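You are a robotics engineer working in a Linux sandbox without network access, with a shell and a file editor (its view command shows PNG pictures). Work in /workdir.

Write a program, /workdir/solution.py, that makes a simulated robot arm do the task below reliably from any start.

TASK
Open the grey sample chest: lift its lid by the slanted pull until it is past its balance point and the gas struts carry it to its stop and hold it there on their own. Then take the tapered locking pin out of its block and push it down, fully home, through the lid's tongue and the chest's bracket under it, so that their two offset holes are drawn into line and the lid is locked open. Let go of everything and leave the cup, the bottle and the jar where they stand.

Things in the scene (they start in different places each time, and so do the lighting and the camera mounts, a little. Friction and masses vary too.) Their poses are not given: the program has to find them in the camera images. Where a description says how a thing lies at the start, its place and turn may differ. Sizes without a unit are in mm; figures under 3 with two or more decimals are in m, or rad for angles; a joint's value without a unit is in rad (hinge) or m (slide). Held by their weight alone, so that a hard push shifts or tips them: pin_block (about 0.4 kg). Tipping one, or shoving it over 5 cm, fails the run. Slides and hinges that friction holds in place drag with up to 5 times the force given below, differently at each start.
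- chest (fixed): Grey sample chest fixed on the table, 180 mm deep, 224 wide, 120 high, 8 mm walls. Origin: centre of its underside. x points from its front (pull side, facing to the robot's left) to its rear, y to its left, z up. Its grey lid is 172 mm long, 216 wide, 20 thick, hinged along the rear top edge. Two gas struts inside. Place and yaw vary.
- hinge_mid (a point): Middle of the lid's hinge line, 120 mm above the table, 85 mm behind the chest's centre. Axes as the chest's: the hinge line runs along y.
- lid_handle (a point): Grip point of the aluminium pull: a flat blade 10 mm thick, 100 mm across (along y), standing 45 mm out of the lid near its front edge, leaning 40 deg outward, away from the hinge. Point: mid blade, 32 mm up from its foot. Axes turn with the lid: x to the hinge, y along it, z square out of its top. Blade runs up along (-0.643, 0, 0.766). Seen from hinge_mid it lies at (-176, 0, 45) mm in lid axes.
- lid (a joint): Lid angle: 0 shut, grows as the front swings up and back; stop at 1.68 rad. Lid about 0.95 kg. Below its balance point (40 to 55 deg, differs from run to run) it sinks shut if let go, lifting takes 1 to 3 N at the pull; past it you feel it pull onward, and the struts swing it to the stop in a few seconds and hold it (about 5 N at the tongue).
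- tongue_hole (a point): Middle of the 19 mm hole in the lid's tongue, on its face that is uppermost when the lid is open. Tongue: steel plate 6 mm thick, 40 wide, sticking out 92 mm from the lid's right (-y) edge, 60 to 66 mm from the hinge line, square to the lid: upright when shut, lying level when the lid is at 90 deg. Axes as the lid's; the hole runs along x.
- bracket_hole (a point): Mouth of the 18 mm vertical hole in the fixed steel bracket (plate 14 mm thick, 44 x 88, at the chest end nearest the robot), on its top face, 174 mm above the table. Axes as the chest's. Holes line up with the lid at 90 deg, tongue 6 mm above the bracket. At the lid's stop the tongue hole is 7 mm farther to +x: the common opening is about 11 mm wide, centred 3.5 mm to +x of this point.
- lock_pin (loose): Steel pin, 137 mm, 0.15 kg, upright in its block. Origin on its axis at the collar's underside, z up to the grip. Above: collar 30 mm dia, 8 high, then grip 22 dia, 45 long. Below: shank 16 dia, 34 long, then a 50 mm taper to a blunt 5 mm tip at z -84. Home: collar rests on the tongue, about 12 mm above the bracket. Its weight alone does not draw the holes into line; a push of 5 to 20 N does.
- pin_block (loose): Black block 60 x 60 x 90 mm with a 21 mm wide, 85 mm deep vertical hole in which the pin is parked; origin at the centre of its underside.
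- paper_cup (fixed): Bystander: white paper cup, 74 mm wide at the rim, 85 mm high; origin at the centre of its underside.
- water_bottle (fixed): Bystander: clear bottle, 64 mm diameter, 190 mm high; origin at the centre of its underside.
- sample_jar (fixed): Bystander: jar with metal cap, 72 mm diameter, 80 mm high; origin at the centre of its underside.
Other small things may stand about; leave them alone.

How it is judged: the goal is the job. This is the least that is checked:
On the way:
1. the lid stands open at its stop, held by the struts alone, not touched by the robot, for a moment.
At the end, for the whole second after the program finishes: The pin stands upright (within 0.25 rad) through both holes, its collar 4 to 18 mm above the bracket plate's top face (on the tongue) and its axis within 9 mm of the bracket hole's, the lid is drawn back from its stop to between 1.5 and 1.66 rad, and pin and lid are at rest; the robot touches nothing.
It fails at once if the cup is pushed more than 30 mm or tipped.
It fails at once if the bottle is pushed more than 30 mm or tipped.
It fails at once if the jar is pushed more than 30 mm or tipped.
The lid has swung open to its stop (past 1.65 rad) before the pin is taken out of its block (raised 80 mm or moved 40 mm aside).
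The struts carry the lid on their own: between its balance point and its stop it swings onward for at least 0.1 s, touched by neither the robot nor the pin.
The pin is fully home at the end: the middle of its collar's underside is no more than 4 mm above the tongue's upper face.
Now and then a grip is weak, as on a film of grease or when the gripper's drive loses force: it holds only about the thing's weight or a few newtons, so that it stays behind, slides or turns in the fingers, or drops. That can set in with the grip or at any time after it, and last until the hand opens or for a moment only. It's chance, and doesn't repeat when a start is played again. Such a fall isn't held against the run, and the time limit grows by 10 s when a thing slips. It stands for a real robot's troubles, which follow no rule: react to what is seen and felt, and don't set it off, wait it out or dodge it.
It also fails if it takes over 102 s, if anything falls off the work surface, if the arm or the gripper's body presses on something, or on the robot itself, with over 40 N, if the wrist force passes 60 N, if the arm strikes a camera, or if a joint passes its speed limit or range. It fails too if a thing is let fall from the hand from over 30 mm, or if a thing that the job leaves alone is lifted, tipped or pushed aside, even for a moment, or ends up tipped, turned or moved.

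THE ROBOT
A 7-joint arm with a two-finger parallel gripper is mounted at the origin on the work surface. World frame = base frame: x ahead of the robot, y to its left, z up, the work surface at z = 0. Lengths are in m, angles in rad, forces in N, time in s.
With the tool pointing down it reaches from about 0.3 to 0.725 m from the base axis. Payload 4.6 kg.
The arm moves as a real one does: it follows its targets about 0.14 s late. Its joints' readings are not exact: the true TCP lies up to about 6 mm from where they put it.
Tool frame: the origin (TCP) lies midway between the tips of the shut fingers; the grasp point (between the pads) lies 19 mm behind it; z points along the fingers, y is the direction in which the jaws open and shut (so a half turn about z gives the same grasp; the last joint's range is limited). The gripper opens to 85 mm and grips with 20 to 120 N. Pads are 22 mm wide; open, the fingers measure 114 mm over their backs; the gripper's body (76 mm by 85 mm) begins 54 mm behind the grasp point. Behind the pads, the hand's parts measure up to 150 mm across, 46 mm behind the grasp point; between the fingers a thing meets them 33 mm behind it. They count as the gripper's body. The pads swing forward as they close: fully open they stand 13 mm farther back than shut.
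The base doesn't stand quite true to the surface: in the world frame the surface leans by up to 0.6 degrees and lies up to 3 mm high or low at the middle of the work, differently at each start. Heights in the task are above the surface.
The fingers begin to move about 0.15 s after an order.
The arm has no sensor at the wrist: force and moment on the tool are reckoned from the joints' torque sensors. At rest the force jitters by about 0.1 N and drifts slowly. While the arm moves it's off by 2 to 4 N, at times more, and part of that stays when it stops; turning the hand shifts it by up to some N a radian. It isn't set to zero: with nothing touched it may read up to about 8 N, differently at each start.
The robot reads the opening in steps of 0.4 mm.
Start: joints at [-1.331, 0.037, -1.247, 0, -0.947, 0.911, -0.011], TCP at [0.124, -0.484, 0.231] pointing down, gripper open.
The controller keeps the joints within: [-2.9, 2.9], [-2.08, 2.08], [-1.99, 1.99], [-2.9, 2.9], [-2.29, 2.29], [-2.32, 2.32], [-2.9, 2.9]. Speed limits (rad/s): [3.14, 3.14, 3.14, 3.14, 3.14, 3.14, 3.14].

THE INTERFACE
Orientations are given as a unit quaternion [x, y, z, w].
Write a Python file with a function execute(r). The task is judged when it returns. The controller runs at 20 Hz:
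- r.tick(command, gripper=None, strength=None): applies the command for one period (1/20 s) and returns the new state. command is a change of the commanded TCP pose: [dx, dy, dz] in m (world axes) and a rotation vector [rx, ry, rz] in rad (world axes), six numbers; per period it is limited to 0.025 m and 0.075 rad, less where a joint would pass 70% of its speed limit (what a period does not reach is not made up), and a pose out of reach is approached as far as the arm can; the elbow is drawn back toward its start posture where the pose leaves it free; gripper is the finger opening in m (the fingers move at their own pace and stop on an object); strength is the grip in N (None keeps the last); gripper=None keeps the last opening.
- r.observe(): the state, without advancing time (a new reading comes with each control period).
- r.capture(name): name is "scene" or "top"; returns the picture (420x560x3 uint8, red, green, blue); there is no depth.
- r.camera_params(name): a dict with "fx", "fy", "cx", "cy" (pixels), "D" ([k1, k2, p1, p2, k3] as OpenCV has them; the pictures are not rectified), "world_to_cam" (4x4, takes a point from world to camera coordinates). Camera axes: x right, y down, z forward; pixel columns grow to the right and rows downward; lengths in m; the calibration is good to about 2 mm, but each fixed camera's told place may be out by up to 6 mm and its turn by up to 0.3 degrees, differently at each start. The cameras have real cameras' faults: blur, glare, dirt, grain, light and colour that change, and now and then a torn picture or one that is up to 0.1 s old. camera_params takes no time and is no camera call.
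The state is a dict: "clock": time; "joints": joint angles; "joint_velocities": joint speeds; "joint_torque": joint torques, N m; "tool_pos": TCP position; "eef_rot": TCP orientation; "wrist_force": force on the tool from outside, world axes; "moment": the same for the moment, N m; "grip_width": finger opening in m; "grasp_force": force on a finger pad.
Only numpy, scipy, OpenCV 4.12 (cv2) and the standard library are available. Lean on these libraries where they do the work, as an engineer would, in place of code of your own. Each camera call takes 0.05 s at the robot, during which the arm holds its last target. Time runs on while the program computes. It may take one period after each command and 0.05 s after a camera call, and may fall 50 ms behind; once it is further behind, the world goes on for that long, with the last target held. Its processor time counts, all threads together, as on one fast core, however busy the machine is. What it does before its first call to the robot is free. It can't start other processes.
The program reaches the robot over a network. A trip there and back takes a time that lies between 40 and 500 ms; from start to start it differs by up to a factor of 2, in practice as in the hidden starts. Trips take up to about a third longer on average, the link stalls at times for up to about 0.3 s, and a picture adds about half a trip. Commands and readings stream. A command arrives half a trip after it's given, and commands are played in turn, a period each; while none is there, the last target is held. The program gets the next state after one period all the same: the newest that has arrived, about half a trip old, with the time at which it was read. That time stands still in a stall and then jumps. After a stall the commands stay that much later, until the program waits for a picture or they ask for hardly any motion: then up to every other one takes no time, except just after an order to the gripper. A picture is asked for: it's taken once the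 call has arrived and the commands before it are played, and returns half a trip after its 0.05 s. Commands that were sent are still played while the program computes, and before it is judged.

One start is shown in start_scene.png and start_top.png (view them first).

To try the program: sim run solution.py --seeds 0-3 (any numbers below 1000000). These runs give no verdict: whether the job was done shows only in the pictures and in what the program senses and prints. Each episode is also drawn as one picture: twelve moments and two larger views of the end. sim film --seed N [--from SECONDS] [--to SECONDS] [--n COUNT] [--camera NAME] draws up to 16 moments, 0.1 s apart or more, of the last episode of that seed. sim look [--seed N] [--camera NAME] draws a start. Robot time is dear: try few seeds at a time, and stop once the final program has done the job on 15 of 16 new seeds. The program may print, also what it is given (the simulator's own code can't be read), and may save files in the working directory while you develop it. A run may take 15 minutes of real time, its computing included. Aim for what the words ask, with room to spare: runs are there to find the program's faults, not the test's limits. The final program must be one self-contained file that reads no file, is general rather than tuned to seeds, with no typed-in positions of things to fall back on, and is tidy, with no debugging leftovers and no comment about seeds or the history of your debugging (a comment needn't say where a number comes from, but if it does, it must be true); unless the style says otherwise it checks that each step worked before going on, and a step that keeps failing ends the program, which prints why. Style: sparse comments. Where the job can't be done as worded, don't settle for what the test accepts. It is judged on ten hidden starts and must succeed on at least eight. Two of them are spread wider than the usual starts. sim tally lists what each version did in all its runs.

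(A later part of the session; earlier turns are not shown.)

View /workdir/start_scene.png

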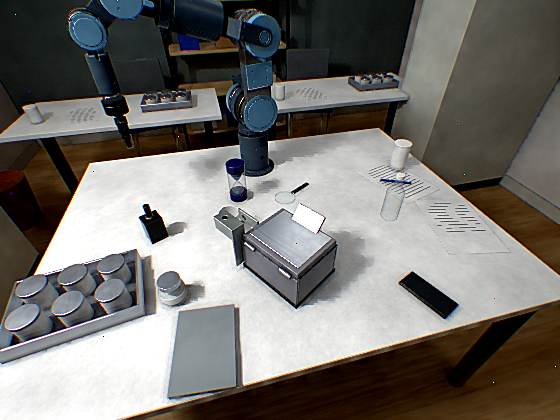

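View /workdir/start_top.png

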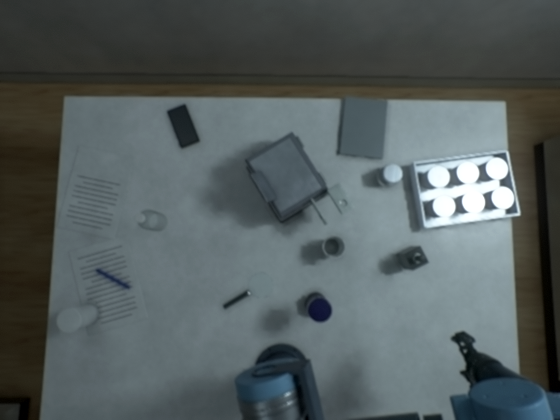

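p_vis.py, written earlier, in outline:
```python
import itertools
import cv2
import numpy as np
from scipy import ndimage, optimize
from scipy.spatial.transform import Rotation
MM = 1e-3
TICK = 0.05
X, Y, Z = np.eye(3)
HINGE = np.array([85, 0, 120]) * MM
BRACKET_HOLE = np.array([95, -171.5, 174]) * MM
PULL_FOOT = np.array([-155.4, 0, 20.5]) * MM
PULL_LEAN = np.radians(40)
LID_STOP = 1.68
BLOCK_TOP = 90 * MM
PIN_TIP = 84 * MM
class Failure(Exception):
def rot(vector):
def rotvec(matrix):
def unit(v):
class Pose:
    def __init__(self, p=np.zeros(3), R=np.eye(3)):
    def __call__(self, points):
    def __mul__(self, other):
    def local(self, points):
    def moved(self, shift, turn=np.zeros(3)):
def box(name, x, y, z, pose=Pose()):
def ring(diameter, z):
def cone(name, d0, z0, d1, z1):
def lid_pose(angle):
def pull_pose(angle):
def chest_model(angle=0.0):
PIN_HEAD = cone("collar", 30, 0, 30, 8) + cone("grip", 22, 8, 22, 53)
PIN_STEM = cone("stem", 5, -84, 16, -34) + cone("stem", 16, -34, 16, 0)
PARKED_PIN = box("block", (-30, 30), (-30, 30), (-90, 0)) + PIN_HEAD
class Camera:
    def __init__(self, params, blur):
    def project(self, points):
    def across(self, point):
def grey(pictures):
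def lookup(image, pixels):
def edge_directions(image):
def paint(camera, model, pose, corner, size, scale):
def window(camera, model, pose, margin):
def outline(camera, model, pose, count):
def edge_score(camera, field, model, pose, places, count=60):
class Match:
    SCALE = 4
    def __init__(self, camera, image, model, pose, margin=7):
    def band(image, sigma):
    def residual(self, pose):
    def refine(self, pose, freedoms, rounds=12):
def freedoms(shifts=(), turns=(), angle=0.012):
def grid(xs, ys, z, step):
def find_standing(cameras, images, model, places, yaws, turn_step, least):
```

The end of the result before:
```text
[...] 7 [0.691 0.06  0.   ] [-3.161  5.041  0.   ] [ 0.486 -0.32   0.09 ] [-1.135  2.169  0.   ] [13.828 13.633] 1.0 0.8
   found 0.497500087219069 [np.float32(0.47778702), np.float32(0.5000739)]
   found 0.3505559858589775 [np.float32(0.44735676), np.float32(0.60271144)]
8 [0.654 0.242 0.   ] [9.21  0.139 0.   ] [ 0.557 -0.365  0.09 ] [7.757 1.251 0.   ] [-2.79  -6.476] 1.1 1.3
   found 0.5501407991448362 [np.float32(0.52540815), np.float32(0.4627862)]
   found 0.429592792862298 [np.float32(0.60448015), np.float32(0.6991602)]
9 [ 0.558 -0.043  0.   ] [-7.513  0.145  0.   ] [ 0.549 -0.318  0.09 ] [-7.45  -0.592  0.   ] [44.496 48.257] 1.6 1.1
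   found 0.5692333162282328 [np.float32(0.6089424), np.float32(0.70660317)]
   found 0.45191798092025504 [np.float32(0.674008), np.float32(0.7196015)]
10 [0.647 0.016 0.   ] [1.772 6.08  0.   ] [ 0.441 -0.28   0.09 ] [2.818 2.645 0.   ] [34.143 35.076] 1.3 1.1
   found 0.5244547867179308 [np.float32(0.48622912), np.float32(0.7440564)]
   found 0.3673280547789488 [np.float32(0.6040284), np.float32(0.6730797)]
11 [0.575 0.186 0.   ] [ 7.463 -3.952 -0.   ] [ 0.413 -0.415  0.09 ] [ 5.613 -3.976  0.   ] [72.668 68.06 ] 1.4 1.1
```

```bash
cd /workdir; cat > exp_body.py <<'E'
import pickle,zlib
np.set_printoptions(precision=4,suppress=True,linewidth=160)
class Arm:
    def __init__(s,r):
        s.r=r;s.state=r.observe();s.target=s.pose;s.log=[];s.tag=''
    @property
    def pose(s): return Pose(s.state['tool_pos'],Rotation.from_quat(s.state['eef_rot']).as_matrix())
    def step(s,t=None,g=None,st=None):
        t=t or s.target
        s.state=s.r.tick(np.r_[t.p-s.target.p,rotvec(t.R@s.target.R.T)],g,st);s.target=t
        s.log.append(dict(s.state,tag=s.tag,tp=t.p,tR=t.R))
    def wait(s,T,g=None,st=None):
        for _ in range(round(T/TICK)): s.step(None,g,st)
    def move(s,goal,v=.25,w=.8,g=None):
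        a=s.target;d=goal.p-a.p;q=rotvec(goal.R@a.R.T)
        n=int(np.ceil(1.57*max(np.linalg.norm(d)/v,np.linalg.norm(q)/w,.2)/TICK))
        for k in range(1,n+1):
            u=(1-np.cos(np.pi*k/n))/2;s.step(a.moved(u*d,u*q),g)
DOWN=np.array([[0,-1,0],[-1,0,0],[0,0,-1.]])
def execute(r):
    cv2.setNumThreads(1)
    arm=Arm(r);N=('scene','top');par={n:r.camera_params(n) for n in N}
    cams=[Camera(par['scene'],.85),Camera(par['top'],1.25)];shots=[]
    def shot(tag,k=2):
        p={n:[r.capture(n) for _ in range(k)] for n in N};arm.step();shots.append((tag,p,arm.state));print(tag,arm.state['clock'],arm.state['joints'],(arm.pose.p-arm.target.p)*1e3,arm.state['wrist_force'],arm.state['grip_width']);return [grey(p[n]) for n in N]
    try:
        im=shot('start',3)
        c=find_standing(cams,im,chest_model(),grid((.4,.85),(-.2,.45),0,.012),np.radians(np.arange(-125,-20,6)),.012,0)
        pl=grid((.25,.8),(-.65,.2),BLOCK_TOP,.008);pl=pl[np.linalg.norm(pl-c[0].p,axis=1)>.2]
        b=find_standing(cams,im,PARKED_PIN,pl,np.radians(np.arange(0,90,15)),.04,0)
        C=Pose((c[0].p+c[1].p)/2,c[0].R);B=(b[0].p+b[1].p)/2;Rd=C.R@DOWN
        def hand(a,s): return C*pull_pose(a)*Pose([0,-.015,s],DOWN)
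        arm.tag='go';arm.move(arm.target.moved(.1*Z),g=.05)
        arm.move(Pose(B*[1,1,0]+.27*Z,Rd));arm.wait(.5);shot('overpin')
        arm.move(Pose(B*[1,1,0]+.27*Z,rot(.5*X)@Rd));arm.wait(.5);shot('overpin_t')
        arm.move(Pose(B*[1,1,0]+.27*Z,rot(.5*X)@Rd@rot(-1.57*Z)));arm.wait(.5);shot('overpin_t90')
        h=hand(0,.09);arm.move(Pose(h.p*[1,1,0]+.30*Z,h.R));arm.move(h);arm.wait(.5);shot('prepull')
        arm.tag='in';arm.move(hand(0,.024),.08);arm.wait(.5);shot('atpull',1)
        arm.tag='close';arm.wait(1.2,0,20);shot('gripped',1)
        arm.tag='arc';n=90
        for k in range(1,n+1): arm.step(hand(1.1*(1-np.cos(np.pi*k/n))/2,.024))
        arm.wait(.4);shot('lifted',1)
        arm.tag='release';arm.wait(.25,.07);arm.move(hand(1.16,.10),.15);arm.wait(.3);shot('released',1)
        arm.tag='away';arm.move(Pose(B*[1,1,0]+.36*Z,Rd),g=.05);shot('open')
        arm.move(Pose(B+.09*Z,Rd));arm.wait(.4);shot('prepin')
        arm.tag='down';arm.move(Pose(B+.018*Z,Rd),.08);arm.wait(.5);arm.tag='closepin';arm.wait(1.2,0,60);shot('pingrip',1)
        arm.tag='lift';arm.move(arm.target.moved(.1*Z),.08);arm.move(Pose(B*[1,1,0]+.33*Z,Rd));arm.wait(.4);shot('pinup')
        H=C(BRACKET_HOLE+[.007,.022,.012]);arm.tag='carry'
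        arm.move(Pose(H+(.102+.04)*Z+C.R@[0,-.022,0],Rd));arm.wait(.5);shot('hover')
        arm.move(Pose(H+(.102+.012)*Z,Rd),.05);arm.wait(.7);f0=arm.state['wrist_force'];arm.tag='probe'
        for k in range(150):
            arm.step(arm.target.moved(-.00025*Z))
            if arm.state['wrist_force'][2]-f0[2]>6:break
        arm.wait(.7);shot('touch')
        arm.move(arm.target.moved(.03*Z),.05);arm.wait(.5)
    finally:
        k='%08x'%zlib.crc32(np.asarray(par['top']['world_to_cam']).tobytes())
        pickle.dump(dict(par=par,shots=shots,log=arm.log),open('data/e_%s.pkl'%k,'wb'))
E
cat p_vis.py exp_body.py > exp.py; time sim run exp.py --seeds 6
```

```text
seed 6: stopped at 22.14 s: the arm or the gripper's body pressed on something with over 40 N (gripper body on lid_c1) (22.14 s, 1.17 s of it while the program computed)
  peaks (forces smoothed over 0.04 s; joint_speed as a share of its limit): {'wrist_N': 53.77, 'joint_speed': 0.7}
  printed:
    start 1.4917 [-1.3313  0.0372 -1.2472  0.0001 -0.9472  0.9107 -0.0113] [-0.0003 -0.0008  0.    ] [0.0421 2.929  0.2508] 0.08523900000000001
       found 0.5381422077248003 [np.float32(0.6024261), np.float32(0.6305143)]
       found 0.4171835472029141 [np.float32(0.732386), np.float32(0.68984604)]
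    overpin 7.775 [-0.5507  0.4218 -0.7864 -0.0005 -0.7343  1.1993  2.295 ] [ 0.1049 -0.2559  0.3898] [-0.7065 -1.0972 -0.6467] 0.050184000000000006
    overpin_t 10.2167 [-0.8012  0.8646 -0.3569  0.4406 -0.4997  1.7453  2.2658] [ 0.0599 -0.1566  0.2886] [0.9435 0.1716 0.0775] 0.050184000000000006
    overpin_t90 15.05 [-0.8007  0.8594 -0.3657  0.4394 -0.4925  1.748   0.6943] [ 0.0214 -0.2075  0.261 ] [-0.1792  1.7164  1.0984] 0.050184000000000006
    prepull 20.975 [ 0.8868  1.4864  0.677  -0.8883 -1.7837  0.607   2.8959] [ 12.9016 -66.0806   3.848 ] [ 1.3568 -1.1573  4.0592] 0.050184000000000006
seed 6 drawn, picture: /workdir/pics/film_13_6.png
1 run

real	0m38.329s
user	0m0.040s
sys	0m0.000s
```

```bash
cd /workdir; ls data; cat > kin.py <<'E'
from p_vis import *
import pickle,glob
np.set_printoptions(precision=4,suppress=True,linewidth=160)
L=sum((pickle.load(open(f,'rb'))['log'] for f in glob.glob('data/e_*.pkl')),[])[::5]
Q=np.array([l['joints'] for l in L]);P=np.array([l['tool_pos'] for l in L]);R=Rotation.from_quat([l['eef_rot'] for l in L])
best=[]
for s4 in(1,-1):
 for a4 in (X,Z):
  for s7 in(1,-1):
   for a7 in (X,Z):
    ax=[Z,Y,-Y,s4*a4,-Y,Y,s7*a7]
    M=Rotation.identity(len(Q))
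    for j in range(7): M=M*Rotation.from_rotvec(Q[:,j,None]*ax[j])
    E=M.inv()*R;best.append(((E*E.mean().inv()).magnitude().max(),ax,E.mean()))
best.sort(key=lambda a:a[0]);e,ax,E=best[0];print(e,ax,E.as_matrix())
M=Rotation.identity(len(Q));A=[]
for j in range(7): M=M*Rotation.from_rotvec(Q[:,j,None]*ax[j]);A.append(M.as_matrix())
A=np.concatenate(A,2).reshape(-1,21);x=np.linalg.lstsq(A,P.ravel(),rcond=1e-5)[0];print(x.reshape(7,3),np.abs(A@x-P.ravel()).max())
E
python3 kin.py
```

View /workdir/pics/film_13_6.png

```text
e_e8dda2ae.pkl
s0.pkl
s1.pkl
s10.pkl
s11.pkl
s2.pkl
s3.pkl
s4.pkl
s5.pkl
s6.pkl
s7.pkl
s8.pkl
s9.pkl
5.919975036987335e-16 [array([0., 0., 1.]), array([0., 1., 0.]), array([-0., -1., -0.]), array([0., 0., 1.]), array([-0., -1., -0.]), array([0., 1., 0.]), array([0., 0., 1.])] [[-1.  0. -0.]
 [-0. -1. -0.]
 [-0.  0.  1.]]
[[-0.      0.0043  0.2953]
 [ 0.      0.0043  0.2773]
 [ 0.      0.0043  0.1979]
 [-0.     -0.0024  0.1979]
 [-0.     -0.0024  0.1393]
 [ 0.     -0.0024  0.1839]
 [ 0.      0.      0.1839]] 7.771561172376096e-16
```

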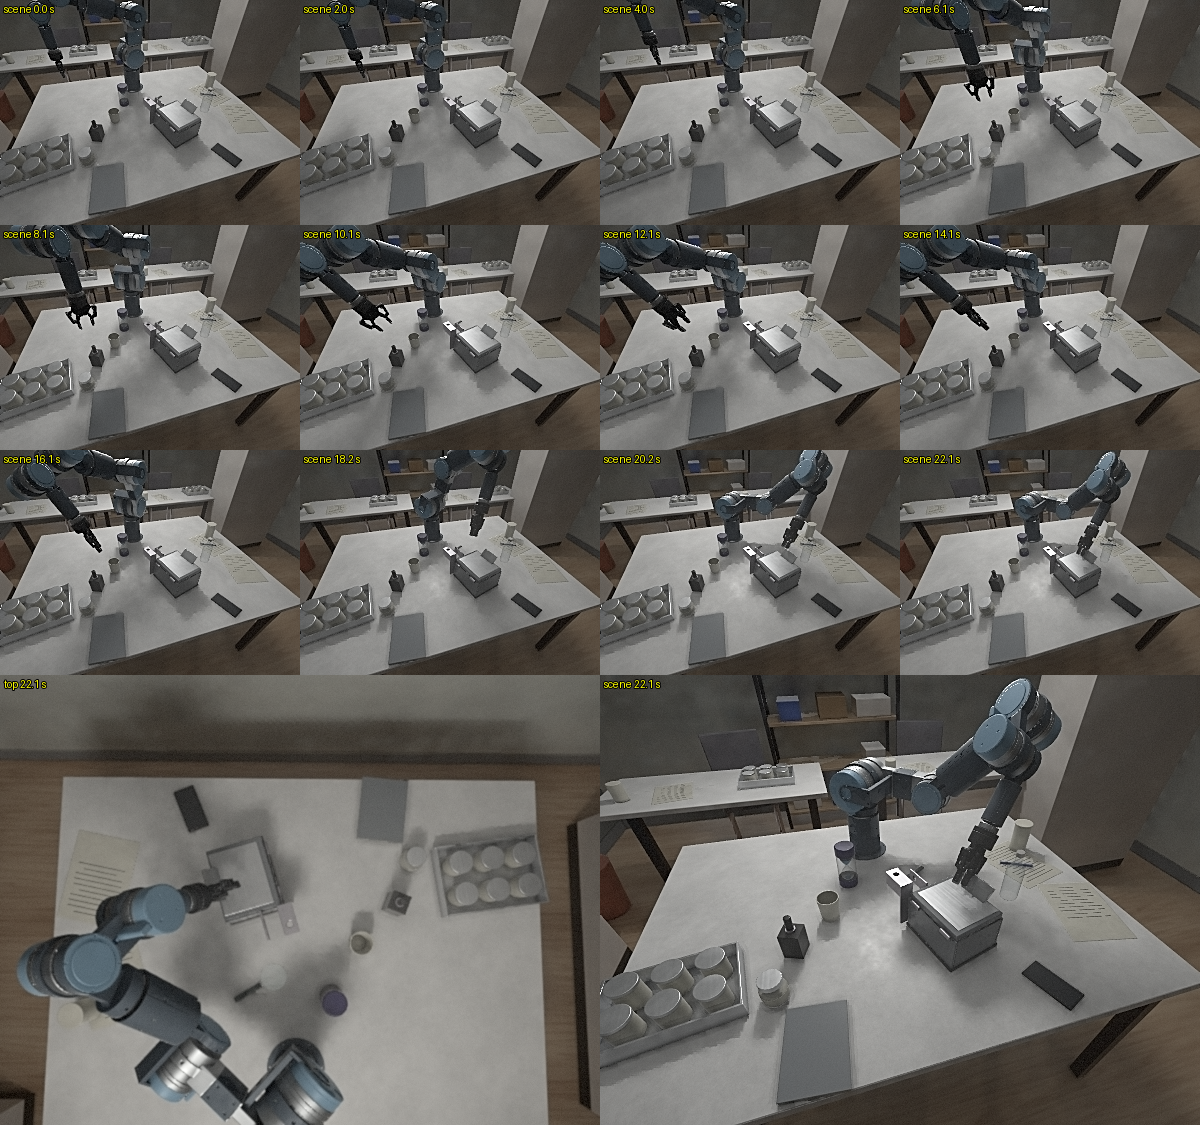

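```bash
cd /workdir; mv data/e_e8dda2ae.pkl data/old1.pkl
sed -i 's/^DOWN=.*/DOWN=np.array([[0,1,0],[1,0,0],[0,0,-1.]])/; s/Pose(\[0,-.015,s\],DOWN)/Pose([0,-.025,s],rot(.3*X)@DOWN)/; s/@rot(-1.57\*Z)/@rot(1.57*Z)/' exp_body.py
sed -i 's/^        p={n:\[r.capture(n) for _ in range(k)\] for n in N};arm.step();/&assert np.linalg.norm(arm.pose.p-arm.target.p)<.03;/; s/hand(0,.024)/hand(0,.025)/' exp_body.py
cat p_vis.py exp_body.py > exp.py; time sim run exp.py --seeds 6
```

```text
seed 6: ran (59.68 s, 1.39 s of it while the program computed)
  peaks (forces smoothed over 0.04 s; joint_speed as a share of its limit): {'wrist_N': 17.3, 'joint_speed': 0.27}
  printed:
    start 1.4917 [-1.3313  0.0372 -1.2472  0.0001 -0.9472  0.9107 -0.0113] [-0.0003 -0.0008  0.    ] [0.0421 2.929  0.2508] 0.08523900000000001
       found 0.5381422077248003 [np.float32(0.6024261), np.float32(0.6305143)]
       found 0.4171835472029141 [np.float32(0.732386), np.float32(0.68984604)]
    overpin 8.2083 [-0.5514  0.4204 -0.7883  0.0005 -0.7347  1.1977 -0.847 ] [ 0.047  -0.2121  0.2234] [-5.6639  1.3153  0.1952] 0.050184000000000006
    overpin_t 10.7167 [-0.8019  0.8629 -0.359   0.4413 -0.5014  1.7426 -0.8761] [ 0.0249 -0.2005  0.2654] [-4.0443 -0.3747  0.6981] 0.050184000000000006
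    overpin_t90 15.4833 [-0.7979  0.8469 -0.3917  0.4358 -0.4581  1.769   0.6885] [ 0.0312 -0.2116  0.263 ] [-0.7594  1.8556  1.5528] 0.050184000000000006
    prepull 21.7333 [ 1.0117  0.3209 -1.27   -0.7298 -0.8018  0.9346  0.5502] [ 0.0296 -0.2384  0.246 ] [-4.8795 -1.8642  0.1783] 0.050184000000000006
    atpull 24.025 [ 0.9572  0.2845 -1.4124 -0.7305 -0.825   0.7964  0.5807] [ 0.0484 -0.4327  0.2124] [-4.8622 -1.042  -0.1717] 0.050184000000000006
    gripped 25.6833 [ 0.9583  0.2869 -1.4082 -0.732  -0.8339  0.7906  0.5803] [ 0.2728 -1.0541  1.0096] [-7.6851 -5.2512  5.6498] 0.009594
    lifted 31.175 [-0.2128  0.0667 -1.2234  0.4969 -0.8741  0.8651 -0.331 ] [ 0.3713 -1.2359 -0.2829] [-0.4058 -1.6375 -7.888 ] 0.009594
    released 33.1 [-0.3254  0.1939 -0.9763  0.5838 -0.8384  1.0791 -0.3315] [-0.0173 -0.1582  0.2416] [-5.6518  3.333   1.112 ] 0.07011
    open 36.725 [-0.5514  0.5125 -0.5133  0.0006 -0.6471  1.4682 -0.8469] [ 0.0215 -0.1924  0.2619] [-4.8427  1.8933  0.0577] 0.050184000000000006
    prepin 39.1917 [-0.5514  0.3877 -1.0072  0.0004 -0.7299  1.0163 -0.8471] [-0.0067 -0.2266  0.2559] [-4.1028  0.69    0.9579] 0.050184000000000006
    pingrip 42.825 [-0.5514  0.4096 -1.122   0.0004 -0.7333  0.8761 -0.8472] [ 0.0365 -0.2548  0.3039] [-5.4449  1.4409  3.1111] 0.020664000000000002
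    pinup 47.0417 [-0.5514  0.4752 -0.6091  0.0005 -0.6958  1.361  -0.8469] [ 0.016  -0.2103  0.2577] [-5.1986  1.1796 -2.5885] 0.020664000000000002
    hover 50.6083 [ 0.0138 -0.0535 -1.1212  0.0002 -1.0063  1.0671 -0.2819] [-0.0732 -0.2048  0.1578] [-4.8096  0.0045 -2.9592] 0.020664000000000002
    touch 56.7833 [ 0.0268 -0.0176 -1.1754  0.     -0.9852  0.9952 -0.269 ] [ 0.5177 -0.1699  1.4917] [-6.8896  2.4613 18.1358] 0.020664000000000002
seed 6 drawn, picture: /workdir/pics/film_14_6.png
1 run

real	1m20.236s
user	0m0.027s
sys	0m0.019s
```

```bash
cd /workdir; cat > t4.py <<'E'
from p_vis import *
import pickle
np.set_printoptions(precision=2,suppress=True,linewidth=160)
d=pickle.load(open('data/e_e8dda2ae.pkl','rb'));cams=dict(scene=Camera(d['par']['scene'],.85),top=Camera(d['par']['top'],1.25))
ims=[]
for tag,p,s in d['shots']:
    if tag in('overpin','overpin_t','overpin_t90','prepull','gripped','open','prepin','pingrip','pinup','hover'):
        col=[]
        for n in cams:
            P=s['tool_pos'] if tag!='open' else np.array([.55,.05,.2])
            uv=cams[n].project(P);a=cv2.getRectSubPix(np.mean(p[n],0).astype(np.uint8),(96,96),tuple(np.round(uv)+.5))[...,::-1]
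            a=cv2.resize((255*(a/255)**.7).astype(np.uint8),None,fx=4,fy=4,interpolation=cv2.INTER_CUBIC);cv2.putText(a,tag,(5,20),0,.7,(0,0,255),2);cv2.circle(a,(190,190),2,(0,0,255));col.append(a)
        ims.append(np.vstack(col))
cv2.imwrite('z.png',np.vstack([np.hstack(ims[:5]),np.hstack(ims[5:])]))
for tag,k in(('close',2),('arc',5),('release',2),('down',3),('closepin',2),('lift',4),('probe',3)):
    print(tag)
    for l in [l for l in d['log'] if l['tag']==tag][::k][:34]: print('%.2f'%l['clock'],l['tp']*1e3,(l['tool_pos']-l['tp'])*1e3,l['wrist_force'],l['moment'],'%.1f %.1f'%(l['grip_width']*1e3,l['grasp_force']))
E
python3 t4.py
```

View /workdir/z.png

```text
close
24.06 [539.34 235.15 159.65] [ 0.05 -0.42  0.22] [-4.86 -1.1  -0.14] [ 0.33  0.54 -1.13] 50.2 0.0
24.18 [539.34 235.15 159.65] [ 0.08 -0.4   0.23] [-4.92 -1.1  -0.07] [ 0.31  0.54 -1.14] 50.2 0.0
24.27 [539.34 235.15 159.65] [ 0.1  -0.42  0.24] [-4.91 -1.15 -0.15] [ 0.34  0.52 -1.12] 50.2 0.0
24.37 [539.34 235.15 159.65] [ 0.09 -0.42  0.25] [-4.66 -1.26 -0.29] [ 0.32  0.52 -1.08] 39.1 0.0
24.48 [539.34 235.15 159.65] [ 0.07 -0.33  0.25] [-4.84 -1.51 -0.23] [ 0.33  0.53 -1.1 ] 22.9 0.0
24.57 [539.34 235.15 159.65] [ 0.16 -0.85  0.74] [  3.81 -23.46  30.93] [-5.29 -2.98 -1.97] 10.0 19.2
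24.67 [539.34 235.15 159.65] [ 0.26 -1.06  1.01] [-5.91 -6.    4.3 ] [-0.44  0.52 -1.18] 9.6 22.9
24.77 [539.34 235.15 159.65] [ 0.27 -1.05  1.01] [-7.67 -5.4   5.8 ] [-0.5   0.63 -1.3 ] 9.6 23.1
24.88 [539.34 235.15 159.65] [ 0.27 -1.05  1.  ] [-7.63 -5.44  5.75] [-0.5   0.63 -1.28] 9.6 23.1
24.98 [539.34 235.15 159.65] [ 0.27 -1.05  1.01] [-7.48 -5.38  5.63] [-0.5   0.63 -1.27] 9.6 23.1
25.07 [539.34 235.15 159.65] [ 0.27 -1.05  1.01] [-7.54 -5.33  5.74] [-0.5   0.65 -1.28] 9.6 23.1
25.18 [539.34 235.15 159.65] [ 0.27 -1.05  1.01] [-7.63 -5.29  5.64] [-0.51  0.63 -1.25] 9.6 23.1
25.68 [539.34 235.15 159.65] [ 0.27 -1.05  1.01] [-7.69 -5.25  5.65] [-0.47  0.65 -1.27] 9.6 23.1
arc
25.75 [539.53 234.52 158.94] [ 0.08 -0.43  1.72] [-7.71 -5.19  5.66] [-0.47  0.66 -1.28] 9.6 23.1
26.01 [539.67 234.07 160.94] [-0.03  0.03 -0.29] [-11.22  -6.4    7.87] [-0.86  0.91 -1.72] 9.6 23.4
26.25 [540.02 232.91 165.69] [-0.4   1.18 -4.68] [-5.96 -4.89 -2.91] [-0.09  0.95 -1.26] 9.6 22.1
26.50 [540.65 230.86 173.01] [-0.69  2.26 -8.01] [-7.01 -3.99 -2.94] [ 0.05  1.01 -1.33] 9.6 22.6
26.76 [541.62 227.67 182.55] [ -0.99   3.46 -10.39] [-5.86 -2.06 -1.77] [-0.04  0.94 -0.99] 9.6 22.9
27.00 [543.02 223.09 193.86] [ -1.43   5.1  -12.83] [-5.75 -1.55 -2.17] [ 0.05  0.86 -1.07] 9.6 22.9
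27.25 [544.89 216.93 206.38] [ -1.9    6.9  -14.37] [-3.66  0.03 -0.46] [-0.17  0.59 -0.9 ] 9.6 22.7
27.51 [547.29 209.07 219.48] [ -2.41   8.78 -15.15] [ 0.13  2.52 -0.31] [ 0.25 -0.07 -0.46] 9.6 24.2
27.74 [550.17 199.6  232.5 ] [ -3.05  11.09 -15.97] [-1.22  2.72 -0.73] [ 0.25  0.09 -1.02] 9.6 23.8
28.01 [553.49 188.72 244.82] [ -3.28  11.99 -14.37] [ 1.43  1.25 -1.88] [ 0.02 -0.16 -0.9 ] 9.6 23.3
28.26 [557.1  176.84 255.94] [ -3.58  13.08 -13.16] [-1.37  0.84 -0.93] [-0.39  0.42 -1.04] 9.6 23.8
28.49 [560.87 164.49 265.49] [ -4.01  14.42 -12.24] [ 0.57 -0.01 -4.37] [-0.21  0.17 -0.94] 9.6 24.1
28.75 [564.59 152.28 273.28] [-3.78 13.52 -9.67] [ 2.42 -4.73 -9.6 ] [-1.22  0.23 -1.22] 9.6 21.9
29.01 [568.08 140.83 279.32] [-3.46 12.23 -7.44] [ 1.33 -4.18 -9.11] [-1.57  0.49 -1.31] 9.6 22.1
29.26 [571.16 130.72 283.74] [-3.07 10.72 -5.61] [ 0.26 -4.5  -9.24] [-1.88  0.72 -1.27] 9.6 22.7
29.51 [573.67 122.46 286.77] [-2.52  8.67 -4.  ] [ 1.45 -2.47 -9.14] [-1.73  0.54 -1.36] 9.6 23.3
29.75 [575.5  116.45 288.67] [-1.89  6.4  -2.75] [ 3.29 -2.53 -9.01] [-1.92  0.26 -1.25] 9.6 23.9
29.99 [576.57 112.96 289.65] [-1.07  3.6  -1.68] [ 0.39 -0.72 -7.49] [-1.71  0.88 -1.46] 9.6 24.3
30.25 [576.83 112.09 289.88] [-0.09  0.3  -0.69] [ 0.17 -1.4  -7.87] [-1.85  0.86 -1.35] 9.6 24.5
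30.51 [576.83 112.09 289.88] [ 0.33 -1.13 -0.31] [ 0.26 -1.5  -7.93] [-1.88  0.86 -1.31] 9.6 24.5
release
31.23 [576.83 112.09 289.88] [ 0.37 -1.24 -0.28] [-0.45 -1.59 -7.94] [-1.88  0.97 -1.27] 9.6 24.3
31.32 [576.83 112.09 289.88] [ 0.37 -1.24 -0.28] [-0.45 -1.6  -7.91] [-1.87  0.97 -1.29] 9.6 24.3
31.43 [576.83 112.09 289.88] [ 0.37 -1.24 -0.28] [-0.47 -1.58 -7.85] [-1.88  0.97 -1.28] 9.6 24.3
31.53 [577.22 110.82 292.  ] [-0.27  0.66 -1.77] [-6.08  1.59  1.41] [-0.06  1.46 -0.52] 20.7 0.0
31.63 [578.34 107.16 298.1 ] [-1.34  4.62 -7.36] [-5.98  1.56  0.79] [-0.02  1.44 -0.53] 35.4 0.0
31.73 [580.05 101.54 307.46] [ -3.11   9.88 -15.92] [-5.76  1.93  0.57] [ 0.04  1.45 -0.55] 49.1 0.0
31.83 [582.15  94.65 318.93] [ -4.67  14.14 -23.14] [-6.53  1.84 -0.86] [ 0.05  1.49 -0.55] 64.9 0.0
31.93 [584.38  87.32 331.13] [ -5.47  17.19 -28.37] [-7.22  1.87 -2.46] [ 0.02  1.74 -0.69] 70.1 0.8
32.02 [586.48  80.43 342.6 ] [ -5.52  17.97 -29.55] [-5.85  2.19 -2.06] [ 0.09  1.46 -0.6 ] 70.1 0.8
32.12 [588.19  74.82 351.96] [ -5.19  17.22 -28.2 ] [-6.98  2.23  1.17] [ 0.02  1.7  -0.6 ] 70.1 0.2
32.23 [589.31  71.15 358.06] [ -3.84  13.5  -21.43] [-5.67  2.05  1.29] [ 0.09  1.39 -0.48] 70.1 0.0
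32.33 [589.69  69.88 360.18] [ -2.39   8.77 -13.57] [-6.16  2.    1.52] [ 0.05  1.51 -0.53] 70.1 0.0
32.41 [589.69  69.88 360.18] [-1.13  4.65 -6.79] [-5.56  2.33  1.78] [ 0.14  1.38 -0.48] 70.1 0.0
32.53 [589.69  69.88 360.18] [-0.06  0.98 -1.06] [-5.36  2.96  1.62] [ 0.29  1.33 -0.49] 70.1 0.0
32.62 [589.69  69.88 360.18] [ 0.01  0.13 -0.1 ] [-5.94  3.18  1.32] [ 0.27  1.45 -0.52] 70.1 0.0
down
39.23 [ 525.42 -316.08  179.79] [-0.   -0.23  0.47] [-4.11  0.71  0.86] [-0.05  0.65 -0.72] 50.2 0.0
39.39 [ 525.42 -316.08  176.67] [ 0.02 -0.24  3.58] [-4.04  0.71  0.92] [-0.04  0.67 -0.73] 50.2 0.0
39.52 [ 525.42 -316.08  170.14] [ 0.37 -0.46  9.74] [-4.72  0.56  1.29] [-0.11  0.77 -0.83] 50.2 0.0
39.68 [ 525.42 -316.08  160.86] [ 0.42 -0.49 14.74] [-5.65  0.19  1.49] [-0.21  0.91 -0.93] 50.2 0.0
39.84 [ 525.42 -316.08  149.82] [ 0.14 -0.31 17.6 ] [-4.13  0.09  1.1 ] [-0.17  0.66 -0.69] 50.2 0.0
39.99 [ 525.42 -316.08  138.18] [-0.21 -0.1  19.58] [-4.56  0.69  0.74] [-0.03  0.73 -0.83] 50.2 0.0
40.14 [ 525.42 -316.08  127.14] [-0.32 -0.03 19.32] [-4.83  0.96  1.77] [-0.17  0.82 -0.87] 50.2 0.0
40.29 [ 525.42 -316.08  117.86] [-0.15 -0.13 17.17] [-5.88  2.45  2.15] [ 0.    1.   -1.13] 50.2 0.0
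40.44 [ 525.42 -316.08  111.33] [-0.09 -0.17 13.22] [-6.55  1.88  1.3 ] [ 0.04  1.07 -1.2 ] 50.2 0.0
40.58 [ 525.42 -316.08  108.21] [-0.06 -0.19  8.3 ] [-6.12  2.45  1.07] [ 0.18  1.   -1.18] 50.2 0.0
40.73 [ 525.42 -316.08  108.  ] [-0.04 -0.2   3.08] [-5.41  1.75  1.22] [ 0.05  0.9  -1.01] 50.2 0.0
40.89 [ 525.42 -316.08  108.  ] [ 0.14 -0.31  0.61] [-5.56  2.33  0.1 ] [ 0.31  0.83 -1.07] 50.2 0.0
41.04 [ 525.42 -316.08  108.  ] [ 0.43 -0.49  0.42] [-5.73  1.99 -0.02] [ 0.29  0.84 -1.08] 50.2 0.0
closepin
41.19 [ 525.42 -316.08  108.  ] [-0.   -0.22  0.05] [-5.61  1.74 -0.17] [ 0.29  0.82 -1.04] 50.2 0.0
41.27 [ 525.42 -316.08  108.  ] [-0.17 -0.12 -0.12] [-5.34  1.51 -0.08] [ 0.24  0.77 -0.98] 50.2 0.0
41.38 [ 525.42 -316.08  108.  ] [-0.3  -0.04 -0.23] [-5.32  1.39 -0.02] [ 0.18  0.79 -0.98] 50.2 0.0
41.48 [ 525.42 -316.08  108.  ] [-0.18 -0.12 -0.04] [-5.54  1.37 -0.27] [ 0.22  0.82 -1.01] 47.6 0.0
41.58 [ 525.42 -316.08  108.  ] [-0.1  -0.17  0.09] [-5.7   1.39 -0.27] [ 0.22  0.85 -1.04] 32.8 0.0
41.69 [ 525.42 -316.08  108.  ] [ 0.05 -0.26  0.32] [-5.58  1.62  1.03] [ 0.33  0.86 -1.02] 20.7 58.5
41.79 [ 525.42 -316.08  108.  ] [ 0.03 -0.25  0.32] [-5.51  1.47  1.53] [ 0.29  0.83 -1.02] 20.7 58.6
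41.88 [ 525.42 -316.08  108.  ] [ 0.04 -0.25  0.32] [-5.58  1.59  1.68] [ 0.28  0.84 -1.02] 20.7 58.6
41.98 [ 525.42 -316.08  108.  ] [ 0.04 -0.26  0.32] [-5.61  1.7   1.78] [ 0.31  0.84 -1.04] 20.7 58.7
42.09 [ 525.42 -316.08  108.  ] [ 0.04 -0.26  0.32] [-5.62  1.61  1.95] [ 0.3   0.84 -1.02] 20.7 58.7
42.19 [ 525.42 -316.08  108.  ] [ 0.04 -0.25  0.31] [-5.59  1.6   2.11] [ 0.31  0.84 -1.04] 20.7 58.7
42.29 [ 525.42 -316.08  108.  ] [ 0.04 -0.26  0.31] [-5.65  1.56  2.31] [ 0.3   0.83 -1.04] 20.7 58.7
42.83 [ 525.42 -316.08  108.  ] [ 0.04 -0.25  0.3 ] [-5.44  1.44  3.11] [ 0.3   0.81 -1.04] 20.7 58.7
lift
42.88 [ 525.42 -316.08  108.15] [ 0.04 -0.26  0.15] [-5.48  1.47  3.17] [ 0.3   0.83 -1.02] 20.7 58.7
43.08 [ 525.42 -316.08  111.81] [ 0.02 -0.24 -3.48] [-4.97  1.12  0.76] [ 0.18  0.71 -1.  ] 20.7 58.6
43.27 [ 525.42 -316.08  119.98] [-0.03 -0.22 -9.76] [-5.3   1.47 -2.01] [ 0.28  0.75 -0.96] 20.7 58.6
43.48 [ 525.42 -316.08  131.88] [ -0.03  -0.21 -14.17] [-4.07  0.58 -1.86] [ 0.14  0.57 -0.72] 20.7 58.6
43.59 [ 525.42 -316.08  146.33] [  0.02  -0.24 -22.33] [-4.54  0.71 -2.76] [ 0.29  0.59 -0.8 ] 20.7 58.6
43.87 [ 525.42 -316.08  161.92] [  0.25  -0.39 -23.45] [-5.    2.14 -0.96] [ 0.28  0.75 -0.97] 20.7 58.6
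44.07 [ 525.42 -316.08  177.13] [ -0.14  -0.15 -29.6 ] [-3.96  1.18 -2.86] [ 0.37  0.52 -0.75] 20.7 58.6
44.27 [ 525.42 -316.08  190.47] [  0.07  -0.28 -26.68] [-4.24  1.34 -3.55] [ 0.55  0.5  -0.8 ] 20.7 58.6
44.47 [ 525.42 -316.08  200.63] [  0.06  -0.27 -22.48] [-4.77  1.42 -3.2 ] [ 0.5   0.6  -0.88] 20.7 58.6
44.67 [ 525.42 -316.08  206.62] [  0.09  -0.29 -14.55] [-4.54  1.46 -0.98] [ 0.14  0.72 -0.86] 20.7 58.6
44.87 [ 525.42 -316.08  209.17] [ 0.09 -0.29 -7.67] [-4.58  0.87 -1.59] [ 0.15  0.67 -0.82] 20.7 58.6
45.07 [ 525.42 -316.08  235.11] [ -0.    -0.17 -28.23] [-4.08  0.73 -1.15] [ 0.08  0.63 -0.74] 20.7 58.6
45.26 [ 525.42 -316.08  280.9 ] [ -0.31   0.01 -70.17] [-3.57  1.39 -1.6 ] [ 0.11  0.57 -0.69] 20.7 58.6
45.48 [ 525.42 -316.08  319.72] [ -0.44   0.09 -79.49] [-4.53  0.83 -1.69] [ 0.05  0.68 -0.79] 20.7 58.6
45.67 [ 525.42 -316.08  330.  ] [ -0.1   -0.13 -44.73] [-4.56  2.38 -1.52] [ 0.42  0.66 -0.91] 20.7 58.6
45.87 [ 525.42 -316.08  330.  ] [ 0.04 -0.22 -9.99] [-4.39  0.76 -1.62] [ 0.29  0.59 -0.78] 20.7 58.6
47.04 [ 525.42 -316.08  330.  ] [ 0.02 -0.21  0.26] [-5.2   1.18 -2.59] [ 0.37  0.7  -0.95] 20.7 58.6
probe
52.53 [475.17  18.58 299.75] [ 0.18 -0.2   0.43] [-6.16  2.14 -1.53] [ 0.32  0.91 -1.17] 20.7 58.6
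52.68 [475.17  18.58 299.  ] [ 0.24 -0.24  1.14] [-6.19  2.28 -1.49] [ 0.34  0.91 -1.17] 20.7 58.6
52.83 [475.17  18.58 298.25] [ 0.33 -0.24  1.76] [-6.23  2.33 -1.49] [ 0.35  0.92 -1.18] 20.7 58.6
52.98 [475.17  18.58 297.5 ] [ 0.22 -0.24  1.55] [-6.26  2.74 -1.86] [ 0.48  0.9  -1.22] 20.7 58.6
53.13 [475.17  18.58 296.75] [ 0.11 -0.25  1.43] [-6.36  3.08 -1.95] [ 0.5   0.92 -1.24] 20.7 58.6
53.27 [475.17  18.58 296.  ] [ 0.07 -0.25  1.57] [-5.95  2.68 -1.63] [ 0.43  0.87 -1.13] 20.7 58.6
53.42 [475.17  18.58 295.25] [ 0.04 -0.25  1.63] [-5.75  2.84 -1.18] [ 0.37  0.87 -1.12] 20.7 58.6
53.58 [475.17  18.58 294.5 ] [ 0.03 -0.25  1.65] [-5.42  2.96 -0.24] [ 0.24  0.87 -1.08] 20.7 58.6
53.73 [475.17  18.58 293.75] [ 0.02 -0.25  1.62] [-5.71  2.61 -0.18] [ 0.17  0.93 -1.12] 20.7 58.6
53.88 [475.17  18.58 293.  ] [ 0.02 -0.25  1.62] [-5.67  2.62 -0.17] [ 0.18  0.92 -1.11] 20.7 58.6
54.02 [475.17  18.58 292.25] [ 0.02 -0.25  1.71] [-5.34  2.86 -0.29] [ 0.21  0.86 -1.07] 20.7 58.6
54.16 [475.17  18.58 291.5 ] [ 0.02 -0.25  1.75] [-5.38  3.1  -0.03] [ 0.22  0.88 -1.09] 20.7 58.6
54.33 [475.17  18.58 290.75] [ 0.02 -0.25  1.66] [-5.54  3.22 -0.36] [ 0.31  0.87 -1.12] 20.7 58.6
54.46 [475.17  18.58 290.  ] [ 0.02 -0.25  1.75] [-5.68  2.96 -0.13] [ 0.22  0.93 -1.13] 20.7 58.6
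54.63 [475.17  18.58 289.25] [ 0.02 -0.25  1.62] [-5.51  3.12 -0.44] [ 0.28  0.89 -1.12] 20.7 58.6
54.78 [475.17  18.58 288.5 ] [ 0.02 -0.25  1.62] [-5.16  2.48 -0.23] [ 0.16  0.85 -1.03] 20.7 58.6
54.92 [475.17  18.58 287.75] [ 0.02 -0.25  1.66] [-5.58  2.02 -0.12] [ 0.07  0.92 -1.05] 20.7 58.6
55.08 [475.17  18.58 287.  ] [ 0.05 -0.24  1.68] [-5.92  2.34  3.08] [ 0.16  0.99 -1.09] 20.7 58.8
55.23 [475.17  18.58 286.75] [ 0.25 -0.22  1.7 ] [-6.21  2.48 10.26] [ 0.28  1.13 -1.01] 20.7 59.7
55.37 [475.17  18.58 286.75] [ 0.46 -0.18  1.55] [-6.76  2.58 16.33] [ 0.32  1.32 -1.01] 20.7 60.4
55.52 [475.17  18.58 286.75] [ 0.54 -0.17  1.52] [-6.87  2.59 16.86] [ 0.35  1.37 -0.99] 20.7 60.5
55.67 [475.17  18.58 286.75] [ 0.53 -0.17  1.51] [-6.81  2.43 17.29] [ 0.33  1.37 -0.99] 20.7 60.5
55.83 [475.17  18.58 286.75] [ 0.52 -0.17  1.5 ] [-6.91  2.31 17.62] [ 0.32  1.36 -1.01] 20.7 60.6
56.88 [475.17  18.58 287.56] [ 0.52 -0.17  0.68] [-6.94  2.46 18.17] [ 0.3   1.37 -1.  ] 20.7 60.6
57.02 [475.17  18.58 291.59] [ 0.52 -0.17 -3.35] [-6.93  2.43 18.15] [ 0.31  1.37 -1.01] 20.7 60.6
57.18 [475.17  18.58 298.07] [ 0.23 -0.18 -9.14] [-5.45  1.9  -1.14] [ 0.19  0.85 -1.03] 20.7 58.8
57.33 [475.17  18.58 305.43] [ -0.28  -0.19 -12.38] [-5.26  2.46 -2.94] [ 0.58  0.69 -1.04] 20.7 58.8
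57.48 [475.17  18.58 311.91] [ -0.46  -0.2  -11.6 ] [-5.31  2.12 -3.69] [ 0.69  0.64 -1.02] 20.7 58.8
57.64 [475.17  18.58 315.94] [-0.11 -0.19 -7.96] [-5.58  1.65 -2.89] [ 0.49  0.73 -1.03] 20.7 58.8
57.78 [475.17  18.58 316.75] [-0.03 -0.19 -3.74] [-5.04  2.01 -2.73] [ 0.51  0.67 -0.97] 20.7 58.8
57.94 [475.17  18.58 316.75] [ 0.02 -0.19 -0.44] [-4.92  1.72 -2.6 ] [ 0.44  0.65 -0.92] 20.7 58.8
58.07 [475.17  18.58 316.75] [-0.01 -0.19  0.12] [-5.02  1.44 -2.66] [ 0.41  0.69 -0.92] 20.7 58.8
58.23 [475.17  18.58 316.75] [-0.02 -0.19  0.19] [-5.03  1.64 -2.54] [ 0.41  0.68 -0.96] 20.7 58.8
```

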